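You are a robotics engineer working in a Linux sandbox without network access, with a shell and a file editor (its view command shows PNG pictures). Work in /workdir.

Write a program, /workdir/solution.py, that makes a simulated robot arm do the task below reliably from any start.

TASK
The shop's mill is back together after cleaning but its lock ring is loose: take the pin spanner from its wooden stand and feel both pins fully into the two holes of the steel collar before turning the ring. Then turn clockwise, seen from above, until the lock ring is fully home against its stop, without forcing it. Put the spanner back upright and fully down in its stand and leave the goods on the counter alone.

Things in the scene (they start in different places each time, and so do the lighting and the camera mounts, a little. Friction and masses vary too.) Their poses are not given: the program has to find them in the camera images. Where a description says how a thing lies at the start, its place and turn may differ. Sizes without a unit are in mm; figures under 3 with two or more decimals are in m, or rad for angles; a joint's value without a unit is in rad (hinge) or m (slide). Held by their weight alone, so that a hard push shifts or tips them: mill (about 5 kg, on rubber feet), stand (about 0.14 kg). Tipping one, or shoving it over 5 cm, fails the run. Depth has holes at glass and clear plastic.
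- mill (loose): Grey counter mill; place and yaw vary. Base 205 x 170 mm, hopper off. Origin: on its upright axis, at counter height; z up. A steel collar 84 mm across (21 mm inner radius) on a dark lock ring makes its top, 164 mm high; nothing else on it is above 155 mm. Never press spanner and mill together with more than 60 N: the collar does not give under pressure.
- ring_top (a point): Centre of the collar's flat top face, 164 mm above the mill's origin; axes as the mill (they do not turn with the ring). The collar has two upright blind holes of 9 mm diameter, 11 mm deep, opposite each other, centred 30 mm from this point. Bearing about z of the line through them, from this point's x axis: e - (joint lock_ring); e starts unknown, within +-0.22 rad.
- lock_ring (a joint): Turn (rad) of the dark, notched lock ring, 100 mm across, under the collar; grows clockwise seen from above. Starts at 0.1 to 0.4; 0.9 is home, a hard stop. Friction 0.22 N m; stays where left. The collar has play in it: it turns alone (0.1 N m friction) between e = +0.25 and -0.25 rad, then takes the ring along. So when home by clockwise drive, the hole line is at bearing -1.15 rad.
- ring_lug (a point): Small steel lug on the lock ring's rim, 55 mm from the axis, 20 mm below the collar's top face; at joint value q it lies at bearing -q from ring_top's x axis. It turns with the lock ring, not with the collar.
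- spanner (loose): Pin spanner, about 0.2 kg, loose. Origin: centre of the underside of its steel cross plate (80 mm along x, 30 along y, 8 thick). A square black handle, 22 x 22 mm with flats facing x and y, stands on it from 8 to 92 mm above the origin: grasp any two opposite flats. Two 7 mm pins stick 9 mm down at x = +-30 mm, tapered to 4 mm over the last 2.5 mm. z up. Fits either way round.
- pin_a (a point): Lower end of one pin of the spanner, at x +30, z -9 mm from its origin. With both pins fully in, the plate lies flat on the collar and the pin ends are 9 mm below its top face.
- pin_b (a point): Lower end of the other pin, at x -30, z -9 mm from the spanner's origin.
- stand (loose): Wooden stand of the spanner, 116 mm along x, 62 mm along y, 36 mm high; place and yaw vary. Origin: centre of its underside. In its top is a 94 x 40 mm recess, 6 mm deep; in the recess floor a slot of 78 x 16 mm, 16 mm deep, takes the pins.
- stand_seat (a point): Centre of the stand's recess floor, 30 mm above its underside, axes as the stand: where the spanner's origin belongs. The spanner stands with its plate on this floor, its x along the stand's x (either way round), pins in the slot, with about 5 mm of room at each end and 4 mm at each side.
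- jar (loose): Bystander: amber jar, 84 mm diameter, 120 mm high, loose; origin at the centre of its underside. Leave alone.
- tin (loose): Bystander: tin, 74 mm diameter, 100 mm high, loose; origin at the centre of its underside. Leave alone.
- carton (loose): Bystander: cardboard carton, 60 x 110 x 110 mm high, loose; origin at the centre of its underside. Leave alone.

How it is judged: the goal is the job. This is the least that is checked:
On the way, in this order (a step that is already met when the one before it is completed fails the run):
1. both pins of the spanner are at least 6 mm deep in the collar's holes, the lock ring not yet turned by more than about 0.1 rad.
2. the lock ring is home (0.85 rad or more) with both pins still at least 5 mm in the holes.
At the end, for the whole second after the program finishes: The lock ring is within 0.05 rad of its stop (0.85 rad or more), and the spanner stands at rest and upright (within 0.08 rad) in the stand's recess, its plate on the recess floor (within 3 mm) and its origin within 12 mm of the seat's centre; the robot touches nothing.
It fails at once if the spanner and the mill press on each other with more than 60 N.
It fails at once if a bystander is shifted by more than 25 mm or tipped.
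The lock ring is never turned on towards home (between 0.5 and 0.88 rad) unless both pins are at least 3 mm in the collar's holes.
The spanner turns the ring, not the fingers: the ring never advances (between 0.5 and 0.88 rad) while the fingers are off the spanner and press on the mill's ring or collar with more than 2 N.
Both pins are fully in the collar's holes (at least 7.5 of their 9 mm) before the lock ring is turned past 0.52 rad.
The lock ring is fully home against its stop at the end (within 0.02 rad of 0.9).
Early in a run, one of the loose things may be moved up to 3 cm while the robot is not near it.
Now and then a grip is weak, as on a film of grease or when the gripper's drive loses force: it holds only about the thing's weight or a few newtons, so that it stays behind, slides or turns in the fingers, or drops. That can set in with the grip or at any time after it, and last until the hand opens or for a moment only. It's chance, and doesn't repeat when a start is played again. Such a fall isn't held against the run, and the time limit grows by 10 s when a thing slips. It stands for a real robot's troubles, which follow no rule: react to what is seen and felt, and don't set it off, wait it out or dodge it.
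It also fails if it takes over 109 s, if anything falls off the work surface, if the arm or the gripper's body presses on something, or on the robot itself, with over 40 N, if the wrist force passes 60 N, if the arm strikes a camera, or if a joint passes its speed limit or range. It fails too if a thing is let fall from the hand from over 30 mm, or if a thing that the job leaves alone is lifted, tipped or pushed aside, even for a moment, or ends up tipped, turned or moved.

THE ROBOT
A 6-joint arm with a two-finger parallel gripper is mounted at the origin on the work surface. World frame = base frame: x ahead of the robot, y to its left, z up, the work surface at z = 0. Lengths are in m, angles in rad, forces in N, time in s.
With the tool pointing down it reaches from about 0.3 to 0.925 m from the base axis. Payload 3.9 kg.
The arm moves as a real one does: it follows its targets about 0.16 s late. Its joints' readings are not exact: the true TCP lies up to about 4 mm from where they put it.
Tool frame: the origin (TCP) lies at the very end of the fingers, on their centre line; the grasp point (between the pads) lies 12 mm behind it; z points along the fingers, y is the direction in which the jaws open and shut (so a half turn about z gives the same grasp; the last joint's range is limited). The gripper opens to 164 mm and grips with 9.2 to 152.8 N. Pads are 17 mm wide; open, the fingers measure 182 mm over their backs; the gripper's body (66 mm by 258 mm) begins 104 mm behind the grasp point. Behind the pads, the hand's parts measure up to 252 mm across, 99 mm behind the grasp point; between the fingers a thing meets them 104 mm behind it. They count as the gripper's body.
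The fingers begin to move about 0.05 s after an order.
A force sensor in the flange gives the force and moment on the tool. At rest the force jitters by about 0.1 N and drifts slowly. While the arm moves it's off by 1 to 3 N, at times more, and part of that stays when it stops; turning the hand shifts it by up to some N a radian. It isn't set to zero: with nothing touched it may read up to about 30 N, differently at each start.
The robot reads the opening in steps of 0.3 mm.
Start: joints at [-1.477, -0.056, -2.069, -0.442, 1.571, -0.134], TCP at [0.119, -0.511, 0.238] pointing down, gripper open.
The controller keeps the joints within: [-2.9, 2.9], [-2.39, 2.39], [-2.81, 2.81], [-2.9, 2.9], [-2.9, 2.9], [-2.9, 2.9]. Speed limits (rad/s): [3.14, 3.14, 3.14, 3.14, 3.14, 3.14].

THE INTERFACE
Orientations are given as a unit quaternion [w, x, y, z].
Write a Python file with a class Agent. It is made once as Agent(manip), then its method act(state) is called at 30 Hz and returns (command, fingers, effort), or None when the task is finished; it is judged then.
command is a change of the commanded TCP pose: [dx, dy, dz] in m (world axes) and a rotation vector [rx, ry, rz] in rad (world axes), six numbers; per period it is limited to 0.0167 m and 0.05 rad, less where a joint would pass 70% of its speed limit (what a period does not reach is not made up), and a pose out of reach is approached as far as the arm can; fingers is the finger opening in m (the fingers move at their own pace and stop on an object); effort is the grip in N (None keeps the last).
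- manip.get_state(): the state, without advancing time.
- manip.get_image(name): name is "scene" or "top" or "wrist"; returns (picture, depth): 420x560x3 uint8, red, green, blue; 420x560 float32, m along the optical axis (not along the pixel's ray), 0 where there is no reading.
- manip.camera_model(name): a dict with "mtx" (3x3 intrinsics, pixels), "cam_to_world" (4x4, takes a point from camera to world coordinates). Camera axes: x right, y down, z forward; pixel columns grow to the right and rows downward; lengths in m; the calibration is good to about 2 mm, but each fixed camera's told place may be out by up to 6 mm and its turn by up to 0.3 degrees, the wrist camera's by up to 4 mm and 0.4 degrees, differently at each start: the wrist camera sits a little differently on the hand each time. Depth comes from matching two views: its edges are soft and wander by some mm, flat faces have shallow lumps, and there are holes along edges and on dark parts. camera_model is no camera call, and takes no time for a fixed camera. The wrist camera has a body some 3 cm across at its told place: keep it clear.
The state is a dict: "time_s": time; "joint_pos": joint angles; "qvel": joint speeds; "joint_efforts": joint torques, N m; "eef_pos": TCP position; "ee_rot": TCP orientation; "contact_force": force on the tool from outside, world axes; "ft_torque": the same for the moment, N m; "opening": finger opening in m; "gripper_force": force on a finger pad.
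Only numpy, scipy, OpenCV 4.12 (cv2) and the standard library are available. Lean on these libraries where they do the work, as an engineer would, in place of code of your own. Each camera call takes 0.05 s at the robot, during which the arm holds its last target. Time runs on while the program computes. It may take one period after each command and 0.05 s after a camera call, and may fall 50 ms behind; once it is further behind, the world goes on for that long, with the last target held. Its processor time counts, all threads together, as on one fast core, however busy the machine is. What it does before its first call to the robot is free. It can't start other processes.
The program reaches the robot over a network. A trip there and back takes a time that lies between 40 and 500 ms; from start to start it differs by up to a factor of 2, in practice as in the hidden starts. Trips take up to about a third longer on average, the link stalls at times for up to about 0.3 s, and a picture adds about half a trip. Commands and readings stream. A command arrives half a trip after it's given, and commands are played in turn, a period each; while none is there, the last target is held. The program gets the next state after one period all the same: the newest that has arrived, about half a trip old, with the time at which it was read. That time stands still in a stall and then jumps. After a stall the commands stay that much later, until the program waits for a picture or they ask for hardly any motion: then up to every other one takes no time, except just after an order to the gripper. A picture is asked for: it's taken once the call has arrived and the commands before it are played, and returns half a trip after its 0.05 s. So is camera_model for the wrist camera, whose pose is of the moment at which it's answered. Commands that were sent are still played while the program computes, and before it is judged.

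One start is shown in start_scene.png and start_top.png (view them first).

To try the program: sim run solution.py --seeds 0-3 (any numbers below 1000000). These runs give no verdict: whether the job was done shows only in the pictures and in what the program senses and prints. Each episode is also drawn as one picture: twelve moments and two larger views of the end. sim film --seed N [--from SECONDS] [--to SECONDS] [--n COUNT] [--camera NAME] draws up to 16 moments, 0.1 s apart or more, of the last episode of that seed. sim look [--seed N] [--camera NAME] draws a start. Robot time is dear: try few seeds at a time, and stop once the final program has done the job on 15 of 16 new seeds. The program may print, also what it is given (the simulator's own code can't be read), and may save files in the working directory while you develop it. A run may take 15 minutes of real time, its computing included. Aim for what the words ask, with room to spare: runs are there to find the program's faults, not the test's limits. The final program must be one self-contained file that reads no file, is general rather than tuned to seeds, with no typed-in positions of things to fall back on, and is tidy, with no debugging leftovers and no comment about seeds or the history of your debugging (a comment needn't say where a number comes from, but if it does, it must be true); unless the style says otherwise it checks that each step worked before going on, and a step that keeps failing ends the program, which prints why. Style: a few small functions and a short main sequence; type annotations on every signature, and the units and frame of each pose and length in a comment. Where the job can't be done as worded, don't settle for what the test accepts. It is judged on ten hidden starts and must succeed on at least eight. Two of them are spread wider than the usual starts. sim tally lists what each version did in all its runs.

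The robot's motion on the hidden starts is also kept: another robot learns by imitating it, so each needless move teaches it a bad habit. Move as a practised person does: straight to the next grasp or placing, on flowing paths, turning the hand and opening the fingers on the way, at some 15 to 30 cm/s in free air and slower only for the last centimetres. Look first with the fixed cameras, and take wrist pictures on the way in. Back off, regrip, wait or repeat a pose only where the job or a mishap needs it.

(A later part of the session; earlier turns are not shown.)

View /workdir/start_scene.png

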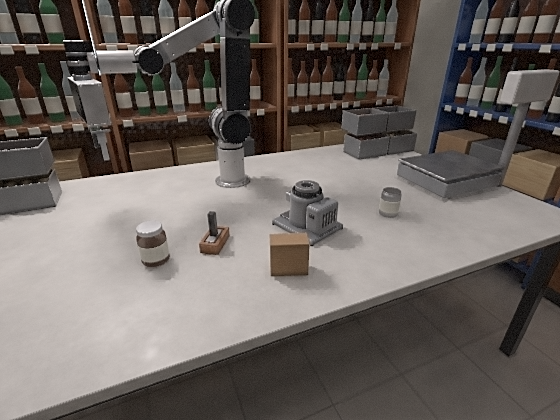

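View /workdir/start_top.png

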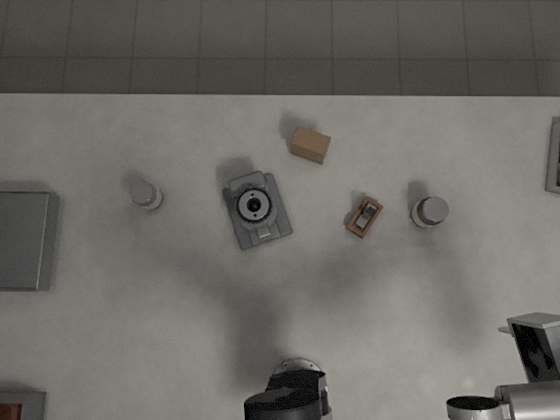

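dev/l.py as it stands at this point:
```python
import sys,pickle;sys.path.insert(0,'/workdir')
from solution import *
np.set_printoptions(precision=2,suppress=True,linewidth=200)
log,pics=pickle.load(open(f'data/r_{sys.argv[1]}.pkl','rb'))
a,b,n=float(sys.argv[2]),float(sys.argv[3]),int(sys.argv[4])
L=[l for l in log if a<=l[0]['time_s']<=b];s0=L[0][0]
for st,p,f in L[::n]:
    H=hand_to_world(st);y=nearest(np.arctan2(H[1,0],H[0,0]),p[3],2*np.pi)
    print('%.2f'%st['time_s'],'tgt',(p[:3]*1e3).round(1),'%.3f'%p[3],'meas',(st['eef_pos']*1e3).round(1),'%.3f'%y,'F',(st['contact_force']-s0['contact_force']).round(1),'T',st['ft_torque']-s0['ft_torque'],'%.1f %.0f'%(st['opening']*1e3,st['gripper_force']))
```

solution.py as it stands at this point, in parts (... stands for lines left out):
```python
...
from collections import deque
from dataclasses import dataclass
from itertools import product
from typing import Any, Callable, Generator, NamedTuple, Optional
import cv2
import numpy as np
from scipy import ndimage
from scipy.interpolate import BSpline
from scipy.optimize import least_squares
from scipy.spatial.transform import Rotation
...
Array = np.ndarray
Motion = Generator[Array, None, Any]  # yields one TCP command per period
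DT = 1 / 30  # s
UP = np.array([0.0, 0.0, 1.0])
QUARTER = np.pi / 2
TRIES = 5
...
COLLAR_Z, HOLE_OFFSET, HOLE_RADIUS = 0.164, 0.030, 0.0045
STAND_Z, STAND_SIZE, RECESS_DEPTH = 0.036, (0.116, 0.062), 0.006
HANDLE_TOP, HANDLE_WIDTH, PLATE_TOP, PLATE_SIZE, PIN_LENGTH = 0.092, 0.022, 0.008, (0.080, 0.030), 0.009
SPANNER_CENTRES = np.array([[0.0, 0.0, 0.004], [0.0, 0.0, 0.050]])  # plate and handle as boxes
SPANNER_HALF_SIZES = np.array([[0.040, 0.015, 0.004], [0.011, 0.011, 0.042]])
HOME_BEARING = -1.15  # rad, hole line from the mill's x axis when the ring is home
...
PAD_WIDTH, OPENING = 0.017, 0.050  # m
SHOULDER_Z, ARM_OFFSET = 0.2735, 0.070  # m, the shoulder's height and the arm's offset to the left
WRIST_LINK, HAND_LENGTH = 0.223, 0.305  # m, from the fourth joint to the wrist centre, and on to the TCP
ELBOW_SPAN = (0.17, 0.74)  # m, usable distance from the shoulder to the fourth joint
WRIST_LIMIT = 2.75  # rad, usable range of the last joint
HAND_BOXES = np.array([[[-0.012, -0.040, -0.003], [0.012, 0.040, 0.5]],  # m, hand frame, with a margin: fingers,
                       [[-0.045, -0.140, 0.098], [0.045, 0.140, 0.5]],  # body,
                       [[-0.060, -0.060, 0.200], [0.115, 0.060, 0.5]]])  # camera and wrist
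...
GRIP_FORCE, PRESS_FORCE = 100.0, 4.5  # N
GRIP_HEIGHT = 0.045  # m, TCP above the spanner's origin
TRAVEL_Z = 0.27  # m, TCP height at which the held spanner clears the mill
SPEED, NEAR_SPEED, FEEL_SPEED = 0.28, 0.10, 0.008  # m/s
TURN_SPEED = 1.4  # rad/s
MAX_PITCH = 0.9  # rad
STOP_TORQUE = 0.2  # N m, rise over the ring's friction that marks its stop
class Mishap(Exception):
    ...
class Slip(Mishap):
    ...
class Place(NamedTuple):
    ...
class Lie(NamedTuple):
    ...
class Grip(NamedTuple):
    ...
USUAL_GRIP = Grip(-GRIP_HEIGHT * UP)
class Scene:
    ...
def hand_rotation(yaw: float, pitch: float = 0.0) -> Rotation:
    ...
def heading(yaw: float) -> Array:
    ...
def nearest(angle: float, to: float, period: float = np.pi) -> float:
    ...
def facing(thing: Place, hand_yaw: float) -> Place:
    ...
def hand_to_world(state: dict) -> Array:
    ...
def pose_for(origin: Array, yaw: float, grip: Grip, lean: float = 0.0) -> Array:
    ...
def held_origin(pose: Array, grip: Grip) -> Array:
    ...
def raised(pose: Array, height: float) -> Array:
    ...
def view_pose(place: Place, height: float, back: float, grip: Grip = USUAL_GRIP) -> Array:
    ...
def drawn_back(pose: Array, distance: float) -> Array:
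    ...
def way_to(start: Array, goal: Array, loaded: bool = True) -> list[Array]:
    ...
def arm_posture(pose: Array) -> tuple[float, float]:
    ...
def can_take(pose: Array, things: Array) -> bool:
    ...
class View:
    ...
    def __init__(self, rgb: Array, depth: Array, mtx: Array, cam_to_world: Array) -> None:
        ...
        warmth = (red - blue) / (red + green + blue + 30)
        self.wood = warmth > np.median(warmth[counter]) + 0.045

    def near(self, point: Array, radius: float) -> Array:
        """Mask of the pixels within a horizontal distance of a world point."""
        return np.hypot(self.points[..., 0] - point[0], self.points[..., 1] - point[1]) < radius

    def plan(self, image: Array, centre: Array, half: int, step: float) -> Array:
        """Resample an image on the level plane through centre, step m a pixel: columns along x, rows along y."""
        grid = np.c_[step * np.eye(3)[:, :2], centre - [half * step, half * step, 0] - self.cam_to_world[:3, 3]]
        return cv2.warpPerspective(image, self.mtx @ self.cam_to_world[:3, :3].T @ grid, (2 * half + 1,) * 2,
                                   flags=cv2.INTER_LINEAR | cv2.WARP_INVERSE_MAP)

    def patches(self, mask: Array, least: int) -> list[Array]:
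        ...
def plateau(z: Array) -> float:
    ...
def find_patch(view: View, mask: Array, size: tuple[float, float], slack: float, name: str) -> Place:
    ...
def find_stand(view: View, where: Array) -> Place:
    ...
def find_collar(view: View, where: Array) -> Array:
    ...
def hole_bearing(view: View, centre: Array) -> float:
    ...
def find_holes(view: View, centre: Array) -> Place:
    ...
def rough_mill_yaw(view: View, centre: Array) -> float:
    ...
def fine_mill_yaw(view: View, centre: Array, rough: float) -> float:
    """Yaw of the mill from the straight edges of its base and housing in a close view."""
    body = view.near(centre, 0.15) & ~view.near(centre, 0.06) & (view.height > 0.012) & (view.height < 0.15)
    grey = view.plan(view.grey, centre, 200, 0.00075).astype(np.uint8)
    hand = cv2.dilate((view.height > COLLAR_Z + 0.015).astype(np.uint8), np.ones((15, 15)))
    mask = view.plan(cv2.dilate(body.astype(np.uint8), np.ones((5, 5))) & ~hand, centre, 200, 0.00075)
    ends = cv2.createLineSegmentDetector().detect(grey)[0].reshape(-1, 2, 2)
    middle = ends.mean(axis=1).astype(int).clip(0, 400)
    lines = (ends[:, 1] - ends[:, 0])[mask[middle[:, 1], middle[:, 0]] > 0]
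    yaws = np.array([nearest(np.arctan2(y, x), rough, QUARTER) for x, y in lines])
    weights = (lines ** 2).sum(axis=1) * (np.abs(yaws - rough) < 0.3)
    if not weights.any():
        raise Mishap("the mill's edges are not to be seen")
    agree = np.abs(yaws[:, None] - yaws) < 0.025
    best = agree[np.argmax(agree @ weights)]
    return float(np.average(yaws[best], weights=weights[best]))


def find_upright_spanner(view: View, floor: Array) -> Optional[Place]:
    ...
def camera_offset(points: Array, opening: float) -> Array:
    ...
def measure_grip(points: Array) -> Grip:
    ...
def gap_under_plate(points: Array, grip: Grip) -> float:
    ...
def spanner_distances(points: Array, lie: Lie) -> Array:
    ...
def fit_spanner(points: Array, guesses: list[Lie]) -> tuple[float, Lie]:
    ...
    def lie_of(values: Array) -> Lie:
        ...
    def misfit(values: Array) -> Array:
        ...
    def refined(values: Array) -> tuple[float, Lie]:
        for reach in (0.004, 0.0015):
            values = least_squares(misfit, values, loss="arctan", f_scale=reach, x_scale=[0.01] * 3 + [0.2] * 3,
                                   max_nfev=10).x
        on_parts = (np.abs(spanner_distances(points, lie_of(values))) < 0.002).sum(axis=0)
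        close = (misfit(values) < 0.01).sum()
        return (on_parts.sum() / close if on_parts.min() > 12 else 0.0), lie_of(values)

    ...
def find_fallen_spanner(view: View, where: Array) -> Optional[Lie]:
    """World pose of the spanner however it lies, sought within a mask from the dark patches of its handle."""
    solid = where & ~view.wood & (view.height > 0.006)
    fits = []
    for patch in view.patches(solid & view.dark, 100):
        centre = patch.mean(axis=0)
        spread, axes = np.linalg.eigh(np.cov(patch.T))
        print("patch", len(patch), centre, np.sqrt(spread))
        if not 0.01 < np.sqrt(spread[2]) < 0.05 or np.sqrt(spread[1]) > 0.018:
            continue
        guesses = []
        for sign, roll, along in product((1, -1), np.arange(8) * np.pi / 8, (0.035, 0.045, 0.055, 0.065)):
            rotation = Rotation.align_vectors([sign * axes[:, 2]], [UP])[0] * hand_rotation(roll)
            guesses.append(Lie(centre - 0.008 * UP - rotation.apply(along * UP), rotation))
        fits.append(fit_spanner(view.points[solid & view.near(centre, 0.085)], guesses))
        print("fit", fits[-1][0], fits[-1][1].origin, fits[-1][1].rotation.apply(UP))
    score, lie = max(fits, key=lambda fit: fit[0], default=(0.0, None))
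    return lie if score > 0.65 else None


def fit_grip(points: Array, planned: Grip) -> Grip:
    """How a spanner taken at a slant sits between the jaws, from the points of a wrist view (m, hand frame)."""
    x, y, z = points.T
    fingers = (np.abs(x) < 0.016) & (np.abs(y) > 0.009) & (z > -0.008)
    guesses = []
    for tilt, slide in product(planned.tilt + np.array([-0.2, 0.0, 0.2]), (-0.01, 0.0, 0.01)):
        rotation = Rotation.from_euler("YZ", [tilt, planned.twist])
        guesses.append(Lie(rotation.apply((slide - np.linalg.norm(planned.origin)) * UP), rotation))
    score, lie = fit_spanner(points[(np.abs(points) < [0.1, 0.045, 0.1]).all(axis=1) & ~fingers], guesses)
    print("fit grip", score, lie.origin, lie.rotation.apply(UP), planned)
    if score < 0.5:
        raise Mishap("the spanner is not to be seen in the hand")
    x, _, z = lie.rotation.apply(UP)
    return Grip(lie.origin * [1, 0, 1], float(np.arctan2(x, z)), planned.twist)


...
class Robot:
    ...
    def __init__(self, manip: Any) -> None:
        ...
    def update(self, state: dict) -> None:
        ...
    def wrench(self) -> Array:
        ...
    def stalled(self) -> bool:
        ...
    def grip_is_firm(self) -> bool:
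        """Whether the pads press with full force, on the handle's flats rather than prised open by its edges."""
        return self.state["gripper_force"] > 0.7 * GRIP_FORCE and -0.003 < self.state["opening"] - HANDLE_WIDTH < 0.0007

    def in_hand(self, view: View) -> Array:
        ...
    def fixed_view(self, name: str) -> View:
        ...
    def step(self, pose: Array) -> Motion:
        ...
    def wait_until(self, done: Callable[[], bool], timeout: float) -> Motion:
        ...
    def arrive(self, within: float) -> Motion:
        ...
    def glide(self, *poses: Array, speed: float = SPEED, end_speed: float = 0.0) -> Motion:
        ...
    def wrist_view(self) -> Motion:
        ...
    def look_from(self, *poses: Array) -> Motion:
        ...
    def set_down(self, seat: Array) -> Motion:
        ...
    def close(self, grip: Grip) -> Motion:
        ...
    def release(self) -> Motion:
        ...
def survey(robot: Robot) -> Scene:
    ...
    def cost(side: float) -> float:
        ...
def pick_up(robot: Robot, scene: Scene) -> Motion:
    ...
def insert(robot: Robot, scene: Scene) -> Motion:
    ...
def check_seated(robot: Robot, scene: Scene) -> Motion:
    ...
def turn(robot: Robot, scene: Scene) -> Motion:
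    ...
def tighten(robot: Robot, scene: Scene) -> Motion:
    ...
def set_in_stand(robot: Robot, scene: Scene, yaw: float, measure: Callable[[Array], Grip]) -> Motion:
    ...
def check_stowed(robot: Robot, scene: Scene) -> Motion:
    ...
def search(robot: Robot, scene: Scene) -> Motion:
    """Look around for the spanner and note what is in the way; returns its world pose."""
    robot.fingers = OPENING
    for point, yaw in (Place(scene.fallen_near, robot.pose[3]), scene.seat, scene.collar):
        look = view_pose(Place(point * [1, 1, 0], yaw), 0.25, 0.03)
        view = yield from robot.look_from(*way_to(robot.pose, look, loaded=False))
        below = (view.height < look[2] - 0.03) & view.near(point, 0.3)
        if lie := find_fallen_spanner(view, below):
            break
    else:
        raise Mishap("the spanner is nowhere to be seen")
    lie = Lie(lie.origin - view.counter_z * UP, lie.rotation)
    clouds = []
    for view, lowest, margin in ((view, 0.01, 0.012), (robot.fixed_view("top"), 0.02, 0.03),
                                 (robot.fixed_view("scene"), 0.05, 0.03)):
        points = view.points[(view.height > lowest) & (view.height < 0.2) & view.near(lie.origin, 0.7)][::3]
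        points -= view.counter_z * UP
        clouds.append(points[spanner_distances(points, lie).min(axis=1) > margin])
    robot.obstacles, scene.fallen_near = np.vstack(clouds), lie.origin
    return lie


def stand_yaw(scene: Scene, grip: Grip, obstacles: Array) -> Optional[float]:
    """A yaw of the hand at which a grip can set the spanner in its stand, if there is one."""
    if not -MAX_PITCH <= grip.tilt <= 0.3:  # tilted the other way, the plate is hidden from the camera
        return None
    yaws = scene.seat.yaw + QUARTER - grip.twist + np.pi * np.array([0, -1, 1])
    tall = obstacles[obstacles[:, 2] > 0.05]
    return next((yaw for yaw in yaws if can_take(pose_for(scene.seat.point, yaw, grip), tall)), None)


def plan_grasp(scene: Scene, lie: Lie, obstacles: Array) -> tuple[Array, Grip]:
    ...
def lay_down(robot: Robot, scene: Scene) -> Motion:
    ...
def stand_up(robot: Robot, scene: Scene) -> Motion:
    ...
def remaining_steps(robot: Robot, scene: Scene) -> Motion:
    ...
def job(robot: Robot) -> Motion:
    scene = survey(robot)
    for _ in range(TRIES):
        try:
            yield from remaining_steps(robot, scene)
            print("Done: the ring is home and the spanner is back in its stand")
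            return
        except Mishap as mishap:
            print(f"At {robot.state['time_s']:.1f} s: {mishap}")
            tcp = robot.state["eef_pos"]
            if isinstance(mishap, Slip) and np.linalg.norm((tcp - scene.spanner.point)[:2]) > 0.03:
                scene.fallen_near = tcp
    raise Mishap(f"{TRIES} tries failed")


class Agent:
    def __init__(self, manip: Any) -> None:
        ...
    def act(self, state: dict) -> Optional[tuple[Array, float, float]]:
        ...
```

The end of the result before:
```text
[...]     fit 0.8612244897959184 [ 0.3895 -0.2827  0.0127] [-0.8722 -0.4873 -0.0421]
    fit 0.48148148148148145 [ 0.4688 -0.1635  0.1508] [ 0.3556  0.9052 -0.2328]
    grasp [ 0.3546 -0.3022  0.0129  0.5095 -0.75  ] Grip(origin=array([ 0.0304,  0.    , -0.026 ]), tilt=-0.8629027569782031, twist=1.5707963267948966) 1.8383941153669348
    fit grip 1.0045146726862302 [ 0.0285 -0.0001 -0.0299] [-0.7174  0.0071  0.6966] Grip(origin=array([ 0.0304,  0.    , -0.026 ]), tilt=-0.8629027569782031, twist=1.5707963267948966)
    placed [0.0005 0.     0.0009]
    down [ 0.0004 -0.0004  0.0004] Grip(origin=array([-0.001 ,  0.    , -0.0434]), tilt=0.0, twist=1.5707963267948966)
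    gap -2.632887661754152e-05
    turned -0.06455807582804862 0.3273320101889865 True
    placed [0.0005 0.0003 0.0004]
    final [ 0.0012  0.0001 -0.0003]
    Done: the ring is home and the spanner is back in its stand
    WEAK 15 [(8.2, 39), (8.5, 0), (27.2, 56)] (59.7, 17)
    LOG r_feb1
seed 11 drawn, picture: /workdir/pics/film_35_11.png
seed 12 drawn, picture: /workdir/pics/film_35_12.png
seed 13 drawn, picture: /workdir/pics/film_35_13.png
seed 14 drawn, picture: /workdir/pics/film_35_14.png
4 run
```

```bash
cd /workdir; python3 dev/l.py bf5c 53 66 9 | awk '{print $1,$(NF-1),$NF}' | tr '\n' ';'; echo; python3 dev/l.py feb1 25.5 28 3 | cut -c1-170; cat > dev/t4.py <<'E'
import sys,pickle;sys.path.insert(0,'/workdir')
from solution import *
o=[]
for n in('01a0','feb1','bf5c'):
    log,pics=pickle.load(open(f'data/r_{n}.pkl','rb'))
    i=[k for k,p in enumerate(pics) if abs(p[2][0,0]-323)<3][0]
    row=[]
    for p,lo in zip(pics[i-2:i+1],(.01,.02,.05)):
        v=View(*p[:4]);P=v.points[(v.height>lo)&(v.height<.2)];im=np.full((400,560,3),255,'u1')
        col=cv2.applyColorMap(((P[:,2]-v.counter_z)/.2*255).clip(0,255).astype('u1'),cv2.COLORMAP_JET)[:,0]
        for q,c in zip(P,col):cv2.circle(im,(int(280-q[1]*450),int(400-q[0]*450)),1,c.tolist(),-1)
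        row.append(im)
    o.append(np.hstack(row))
cv2.imwrite('pics/a.png',np.vstack(o))
E
python3 dev/t4.py
```

View /workdir/pics/a.png

```text
53.02 50.0 0;53.58 50.0 0;53.92 50.0 0;54.22 50.0 0;54.52 50.0 0;54.82 50.0 0;55.12 21.6 100;55.42 21.6 100;55.72 21.6 100;56.02 21.6 69;56.32 21.6 69;56.62 21.6 69;56.92 21.6 69;57.22 21.6 69;57.52 21.6 69;58.12 21.6 69;58.42 21.6 69;58.72 21.6 69;59.02 21.6 69;59.32 21.6 69;59.62 21.6 69;59.92 21.6 69;60.21 21.6 69;60.52 21.6 69;60.82 21.6 69;61.36 25.8 0;61.66 49.7 0;61.96 22.9 0;62.49 25.8 0;62.79 48.7 0;63.33 21.6 100;63.60 21.6 100;63.92 21.6 100;64.22 21.6 100;64.52 21.6 100;64.83 21.6 100;65.12 21.6 100;65.42 21.6 100;65.72 21.6 100;
25.52 tgt [383.1 337.   59.6] 0.513 meas [383.8 337.6 121.4] 0.512 F [0. 0. 0.] T [0. 0. 0.] 50.0 0
25.61 tgt [383.1 337.   50.4] 0.513 meas [383.6 337.4 102.5] 0.512 F [0.6 0.4 0.8] T [ 0.01 -0.01  0.  ] 50.0 0
25.71 tgt [383.1 337.   44.4] 0.513 meas [383.3 337.3  84.7] 0.512 F [-0.   0.8  2.1] T [-0.   -0.03  0.01] 50.0 0
25.81 tgt [383.1 337.   42. ] 0.513 meas [383.2 337.2  70. ] 0.512 F [-0.3  0.7  2.5] T [ 0.01 -0.01  0.01] 50.0 0
25.91 tgt [383.1 337.   38. ] 0.513 meas [383.1 337.1  58.4] 0.512 F [0.4 1.1 1.3] T [-0.   -0.02 -0.  ] 50.0 0
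26.01 tgt [383.1 337.   28.6] 0.513 meas [383.  337.1  49.9] 0.512 F [-0.1 -0.1  1.6] T [ 0.01 -0.01  0.01] 50.0 0
26.11 tgt [383.1 337.   19.7] 0.513 meas [383.  337.1  44.8] 0.513 F [-0.  -0.1  2.4] T [ 0.01 -0.02  0.  ] 50.0 0
26.21 tgt [383.1 337.   14. ] 0.513 meas [383.3 337.3  41.3] 0.513 F [0.5 0.8 3. ] T [-0.01 -0.01 -0.  ] 50.0 0
26.31 tgt [383.1 337.   12. ] 0.513 meas [383.5 337.4  35. ] 0.513 F [ 0.7 -0.5  2.9] T [ 0.04 -0.03  0.02] 50.0 0
26.42 tgt [383.1 337.   12. ] 0.513 meas [383.3 337.2  26. ] 0.513 F [0.8 0.3 2.2] T [ 0.   -0.02  0.01] 50.0 0
26.51 tgt [383.1 337.   12. ] 0.513 meas [383.1 337.1  19.2] 0.513 F [-0.6 -0.3  1.4] T [ 0.01 -0.03  0.01] 50.0 0
26.62 tgt [383.1 337.   12. ] 0.513 meas [383.  337.   14.1] 0.513 F [0.6 1.4 2.1] T [ 0.01 -0.02  0.01] 50.0 0
26.72 tgt [383.1 337.   12. ] 0.513 meas [383.1 337.1  12.5] 0.513 F [0.3 0.2 1.8] T [ 0.01 -0.02  0.01] 50.0 0
26.80 tgt [383.1 337.   12. ] 0.513 meas [383.2 337.2  12.2] 0.513 F [0.2 0.1 1.9] T [ 0.01 -0.03  0.01] 43.8 0
26.91 tgt [383.1 337.   12. ] 0.513 meas [383.2 337.2  12.1] 0.513 F [-0.1  0.3  2.2] T [-0.01 -0.03  0.01] 29.1 0
27.07 tgt [383.1 337.   14. ] 0.513 meas [383.3 337.2  12.1] 0.513 F [-0.8 -0.1  3.1] T [-0.    0.11  0.04] 20.9 99
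27.18 tgt [383.1 337.   22. ] 0.513 meas [383.3 337.1  12.1] 0.513 F [-0.6  1.3  2.4] T [0.18 0.06 0.02] 21.3 56
27.27 tgt [383.1 337.   36. ] 0.513 meas [383.3 337.1  12. ] 0.513 F [0.2 0.2 2.9] T [ 0.03 -0.06  0.02] 21.9 8
27.37 tgt [383.1 337.   56. ] 0.513 meas [383.1 337.   12.3] 0.513 F [1.4 0.6 0.9] T [ 0.09 -0.07 -0.  ] 21.9 8
27.48 tgt [383.1 337.   82. ] 0.513 meas [381.9 336.2  15.6] 0.513 F [ 0.5  0.1 -0.1] T [0.05 0.03 0.01] 21.9 8
27.57 tgt [383.1 337.  101.3] 0.513 meas [382.1 336.3  24.8] 0.513 F [ 0.9  0.3 -0.1] T [ 0.06 -0.02  0.01] 11.4 0
27.68 tgt [383.1 337.  107.3] 0.513 meas [382.3 336.4  39.7] 0.513 F [0.5 0.4 1.6] T [-0.   -0.04  0.01] 1.3 0
27.77 tgt [383.1 337.  119.3] 0.513 meas [382.5 336.6  60.4] 0.513 F [-1.3  0.9  0.9] T [ 0.01 -0.03 -0.01] 0.3 0
27.88 tgt [382.9 336.9 137.3] 0.513 meas [383.4 337.2  86.1] 0.513 F [0.5 1.7 4.2] T [ 0.02 -0.06 -0.01] 4.6 0
27.98 tgt [382.3 336.6 161.3] 0.513 meas [383.3 337.2  98.7] 0.513 F [-0.2  0.3  2.2] T [ 0.   -0.04 -0.01] 16.7 0
```

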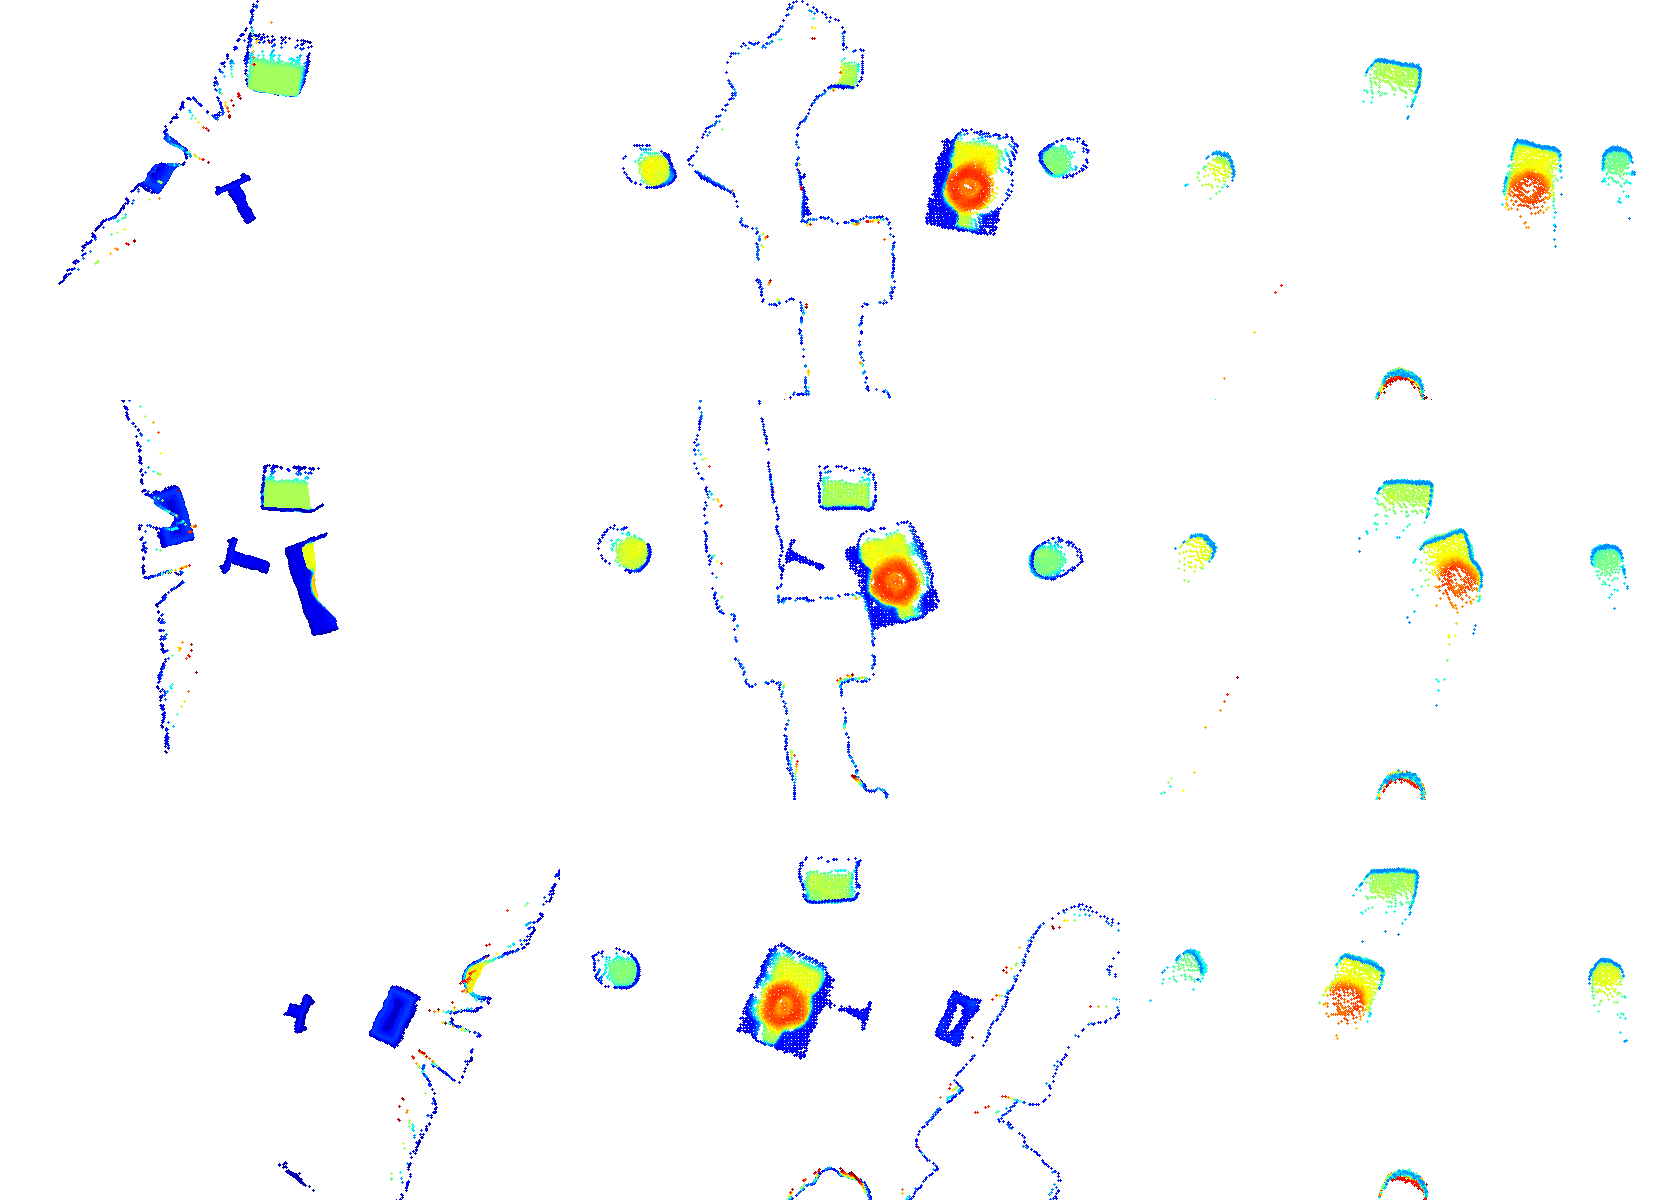

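```bash
cd /workdir; python3 - <<'E'
s=open('solution.py').read()
def rep(a,b):
    global s
    assert s.count(a)==1,a
    s=s.replace(a,b)
def cut(a,b,new):
    global s
    i=s.index(a);j=s.index(b,i) if b else len(s);s=s[:i]+new+s[j:]
rep("0.7 * GRIP_FORCE and -0.003 < self.state[\"opening\"] - HANDLE_WIDTH < 0.0007","0.9 * GRIP_FORCE and -0.003 < gap < 0.0007")
rep('''edges."""
        return self.state["gripper_force"]''','''edges."""
        gap = self.state["opening"] - HANDLE_WIDTH
        return self.state["gripper_force"]''')
rep('''    def plan(self''','''    def below(self, height: float) -> Array:
        """Mask of the pixels that are clear of anything above a height, and of its blurred outline."""
        return cv2.dilate((self.height > height).astype(np.uint8), np.ones((15, 15))) == 0

    def seen_towards(self, points: Array) -> Array:
        """What the camera sees (world points) where it looks towards some world points."""
        u, v, w = self.mtx @ ((points - self.cam_to_world[:3, 3]) @ self.cam_to_world[:3, :3]).T
        rows, cols = self.height.shape
        return self.points[np.rint(v / w).astype(int).clip(0, rows - 1), np.rint(u / w).astype(int).clip(0, cols - 1)]

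    def plan(self''')
cut('    hand = cv2.dilate((view.height','    ends =','''    mask = cv2.dilate(body.astype(np.uint8), np.ones((5, 5))) & view.below(COLLAR_Z + 0.015)
    mask = view.plan(mask, centre, 200, 0.00075)
''')
cut('        on_parts =','    starts =','''        distances = misfit(values)
        return np.sum(np.abs(distances) < 0.002) / max(np.sum(distances < 0.01), 50), lie_of(values)

''')
cut('        fits.append(fit_spanner','def fit_grip','''        score, lie = fit_spanner(view.points[solid & view.near(centre, 0.085)], guesses)
        seen = view.seen_towards(lie.origin + lie.rotation.apply(skeleton))
        fits.append((score * np.mean(spanner_distances(seen, lie).min(axis=1) < 0.004), lie))
        print("fit", score, fits[-1][0], fits[-1][1].origin, fits[-1][1].rotation.apply(UP))
    score, lie = max(fits, key=lambda fit: fit[0], default=(0.0, None))
    return lie if score > 0.55 else None


def find_obstacles(view: View, lowest: float) -> Array:
    """World points of the things that stand higher than a given height, without those between depth edges."""
    distance = np.nan_to_num(np.linalg.norm(view.points - view.cam_to_world[:3, 3], axis=2))
    sound = cv2.morphologyEx(distance, cv2.MORPH_GRADIENT, np.ones((3, 3))) < 0.03
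    return view.points[sound & view.below(0.2) & (view.height > lowest)][::3] - view.counter_z * UP


''')
rep('''    fits = []
    for patch''','''    skeleton = np.r_[np.linspace([-0.036, 0, 0.004], [0.036, 0, 0.004], 8), np.linspace(0.015 * UP, 0.088 * UP, 8)]
    fits = []
    for patch''')
rep('''        print("patch", len(patch), centre, np.sqrt(spread))\n''','')
cut('        look = view_pose(Place(point * [1, 1, 0]','def stand_yaw','''        look = view_pose(Place(point * [1, 1, 0], yaw), 0.25, 0.0)
        view = yield from robot.look_from(*way_to(robot.pose, look, loaded=False))
        if lie := find_fallen_spanner(view, view.below(look[2] - 0.025) & view.near(point, 0.3)):
            break
    else:
        raise Mishap("the spanner is nowhere to be seen")
    lie = Lie(lie.origin - view.counter_z * UP, lie.rotation)
    near = find_obstacles(view, 0.01)
    far = np.r_[find_obstacles(robot.fixed_view("top"), 0.02), find_obstacles(robot.fixed_view("scene"), 0.05)]
    far = far[np.linalg.norm(far, axis=1) < 1.0]
    robot.obstacles = np.r_[near[spanner_distances(near, lie).min(axis=1) > 0.012],
                            far[spanner_distances(far, lie).min(axis=1) > 0.03]]
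    scene.fallen_near = lie.origin
    return lie


''')
rep("                scene.fallen_near = tcp\n","                scene.fallen_near = robot.pose[:3]\n")
open('solution.py','w').write(s)
E
cat > dev/t5.py <<'E'
import sys,pickle,time;sys.path.insert(0,'/workdir')
from solution import *
np.set_printoptions(precision=3,suppress=True,linewidth=200)
o=[]
for n in('01a0','feb1','bf5c','10b8','9198','503c'):
    log,pics=pickle.load(open(f'data/r_{n}.pkl','rb'))
    class F: fixed_view=lambda s,n:View(*pics[0][:4])
    sc=survey(F())
    for i in [k for k,p in enumerate(pics) if abs(p[2][0,0]-323)<3]:
        V=[View(*p[:4]) for p in pics[i-2:i+1]];view=V[0];print(n,i)
        lie=find_fallen_spanner(view,view.below(.27)&view.near(pics[i][4]['eef_pos'],.3))
        if not lie: print('   none');continue
        lie=Lie(lie.origin-view.counter_z*UP,lie.rotation)
        near=find_obstacles(view,.01);far=np.r_[find_obstacles(V[1],.02),find_obstacles(V[2],.05)];far=far[np.linalg.norm(far,axis=1)<1]
        P=np.r_[near[spanner_distances(near,lie).min(axis=1)>.012],far[spanner_distances(far,lie).min(axis=1)>.03]]
        t=time.process_time()
        try: g=plan_grasp(sc,lie,P);print('   ',g[0],g[1].tilt,stand_yaw(sc,g[1],P),len(P),time.process_time()-t)
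        except Mishap as e: print('   ',e)
        im=np.full((330,420,3),255,'u1');col=cv2.applyColorMap((P[:,2]/.2*255).clip(0,255).astype('u1'),cv2.COLORMAP_JET)[:,0];px=lambda q:(int(210-q[1]*380),int(330-q[0]*380))
        for q,c in zip(P,col):cv2.circle(im,px(q),1,c.tolist(),-1)
        cv2.arrowedLine(im,px(lie.origin),px(lie.origin+lie.rotation.apply(.09*UP)),(0,0,0),2);o.append(im)
o+=[o[0]*0]*(-len(o)%4)
cv2.imwrite('pics/a.png',np.vstack([np.hstack(o[i:i+4]) for i in range(0,len(o),4)]))
E
python3 dev/t5.py
```

View /workdir/pics/a.png

```text
01a0 4
fit 0.8259023354564756 0.8259023354564756 [0.481 0.107 0.015] [-0.902 -0.431 -0.037]
    [ 0.432  0.084  0.013  0.445 -0.   ] -1.6073088128976538 None 7012 0.011335979000000052
01a0 7
fit 0.8629032258064516 0.8629032258064516 [0.481 0.108 0.014] [-0.892 -0.451 -0.029]
    [ 0.432  0.083  0.012  0.468 -0.   ] -1.5995673615293553 None 7258 0.012968610000000158
01a0 10
fit 0.838012958963283 0.838012958963283 [0.67  0.403 0.015] [ 0.435 -0.899 -0.057]
    [ 0.694  0.354  0.012  2.021 -0.9  ] -0.7273906942752982 -2.2128858637725735 7362 0.02049754699999995
01a0 13
fit 0.8039647577092511 0.8039647577092511 [0.59  0.08  0.014] [-0.884 -0.466 -0.042]
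    [ 0.541  0.055  0.013  0.485 -0.9  ] -0.7123325519026639 -2.2128858637725735 8832 0.018760021000000293
01a0 16
fit 0.835920177383592 0.835920177383592 [0.352 0.399 0.015] [-0.949  0.311 -0.054]
    [ 0.299  0.416  0.012 -0.317 -0.9  ] -0.7243663647389466 -2.2128858637725735 9080 0.02261199199999986
01a0 19
fit 0.8552915766738661 0.8552915766738661 [0.35  0.399 0.014] [-0.948  0.315 -0.043]
    [ 0.298  0.416  0.012 -0.32  -0.9  ] -0.7143032823373313 -2.2128858637725735 9057 0.021953421000000084
01a0 22
fit 0.8299776286353467 0.8299776286353467 [0.352 0.28  0.014] [ 0.465 -0.884 -0.049]
    [ 0.378  0.231  0.012  2.055 -0.9  ] -0.7202047308028751 -2.2128858637725735 8208 0.021535815000000014
feb1 4
fit 0.8505263157894737 0.8505263157894737 [0.543 0.116 0.013] [-0.29  -0.956 -0.034]
    [ 0.531  0.078  0.013  1.276 -0.   ] -1.605019000419098 None 10529 0.020224842000000187
feb1 7
fit 0.5351351351351351 0.20067567567567568 [0.657 0.265 0.008] [-0.962 -0.273  0.035]
fit 0.8381374722838137 0.8381374722838137 [0.431 0.364 0.014] [-0.87  -0.49  -0.052]
    [ 0.383  0.337  0.012  0.513 -0.9  ] -0.723196512735056 -1.3031985382228584 9305 0.013675922999999646
feb1 10
fit 0.8903508771929824 0.4451754385964912 [0.558 0.24  0.01 ] [0.965 0.261 0.001]
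fit 0.8635437881873728 0.8635437881873728 [0.427 0.366 0.012] [-0.85  -0.526 -0.029]
    [ 0.381  0.337  0.013  0.554 -0.9  ] -0.6996773744512835 -1.3031985382228584 8725 0.014601544000000022
feb1 13
fit 0.7734375 0.7734375 [0.43  0.365 0.014] [-0.869 -0.492 -0.054]
fit 0.6788511749347258 0.6364229765013054 [ 0.556 -0.054  0.012] [0.017 0.005 1.   ]
    [ 0.382  0.338  0.013  0.516 -0.9  ] -0.7248305465234254 -1.3031985382228584 9704 0.013872074000000012
feb1 16
fit 0.52046783625731 0.42288011695906436 [ 0.48  -0.165  0.159] [ 0.068  0.935 -0.348]
fit 0.6853932584269663 0.5568820224719101 [ 0.541 -0.161  0.016] [ 0.03  -0.061  0.998]
fit 0.8355263157894737 0.8355263157894737 [ 0.392 -0.28   0.013] [-0.868 -0.494 -0.054]
    [ 0.344 -0.307  0.012  0.518 -0.9  ] -0.7250148960796193 -1.3031985382228584 11217 0.02489153599999927
feb1 21
fit 0.8489795918367347 0.8489795918367347 [ 0.389 -0.283  0.013] [-0.872 -0.487 -0.042]
fit 0.4666666666666667 0.4083333333333333 [ 0.469 -0.163  0.151] [ 0.356  0.905 -0.233]
    [ 0.341 -0.309  0.012  0.509 -0.9  ] -0.712902756978203 -1.3031985382228584 11989 0.02625995999999997
bf5c 5
fit 0.6455696202531646 0.564873417721519 [ 0.451 -0.059  0.012] [-0.95   0.311 -0.001]
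    the spanner lies where the hand cannot take it
bf5c 10
fit 0.4772727272727273 0.35795454545454547 [0.395 0.135 0.148] [ 0.954 -0.184 -0.237]
fit 0.6521739130434783 0.5706521739130435 [0.444 0.037 0.006] [-0.419 -0.907  0.048]
    [ 0.421 -0.013  0.013  1.138 -0.9  ] -0.6231454412676031 1.1161708934266148 11181 0.020497210000000265
bf5c 13
fit 0.5172413793103449 0.3879310344827587 [0.459 0.094 0.154] [-0.536  0.772 -0.341]
fit 0.6290322580645161 0.6290322580645161 [0.33  0.116 0.007] [ 0.802 -0.597 -0.004]
fit 0.5523012552301255 0.5523012552301255 [0.448 0.05  0.005] [-0.348 -0.936  0.052]
    the spanner lies where the hand cannot take it
bf5c 16
fit 0.44642857142857145 0.3627232142857143 [0.389 0.129 0.152] [ 0.927 -0.133 -0.351]
fit 0.8120805369127517 0.8120805369127517 [ 0.411 -0.059  0.01 ] [ 0.271  0.962 -0.037]
    [ 0.425 -0.007  0.013 -1.846 -0.   ] -1.6081311236148146 None 11029 0.022192057999999903
bf5c 19
fit 0.625 0.5078125 [0.535 0.101 0.108] [-0.887 -0.462 -0.012]
fit 0.847457627118644 0.847457627118644 [ 0.67  -0.122  0.011] [-0.254 -0.966 -0.051]
    [ 0.656 -0.175  0.012  1.314 -0.9  ] -0.7218139529487789 1.1161708934266148 10932 0.024433065999999393
10b8 4
fit 0.8588957055214724 0.8588957055214724 [0.493 0.095 0.011] [-0.843 -0.536 -0.037]
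    [ 0.447  0.066  0.013  0.567 -0.   ] -1.608104401843836 None 7383 0.012770082000000293
10b8 7
fit 0.8596881959910914 0.8059576837416481 [0.351 0.241 0.011] [-0.521  0.853 -0.041]
    [ 0.322  0.288  0.012 -1.022 -0.9  ] -0.7116309521925038 -2.0176139044792842 8959 0.022879094000000322
10b8 10
fit 0.65 0.56875 [0.385 0.252 0.013] [-0.843 -0.538 -0.006]
fit 0.8009259259259259 0.8009259259259259 [0.348 0.241 0.012] [ 0.537 -0.842 -0.05 ]
    [ 0.378  0.195  0.011  2.138 -0.9  ] -0.7212851081201029 -2.0176139044792842 8935 0.022534098999999586
9198 4
fit 0.8697916666666666 0.8697916666666666 [0.458 0.221 0.009] [0.356 0.596 0.72 ]
    [ 0.478  0.253  0.049 -2.123 -0.45 ] -0.31764703712490394 -2.1741180946262357 8120 0.03327123000000043
9198 7
fit 0.8885869565217391 0.8885869565217391 [0.457 0.22  0.009] [0.33  0.614 0.716]
    [ 0.475  0.254  0.048 -2.075 -0.45 ] -0.3220324022427824 -2.1741180946262357 8002 0.030762543999999892
503c 4
fit 0.6683291770573566 0.6265586034912718 [ 0.426 -0.257  0.03 ] [-0.115  0.055  0.992]
    [ 0.42  -0.254  0.089  1.123 -0.   ] -0.0005506475147982819 1.1582363217927432 5370 0.04149229800000054
```

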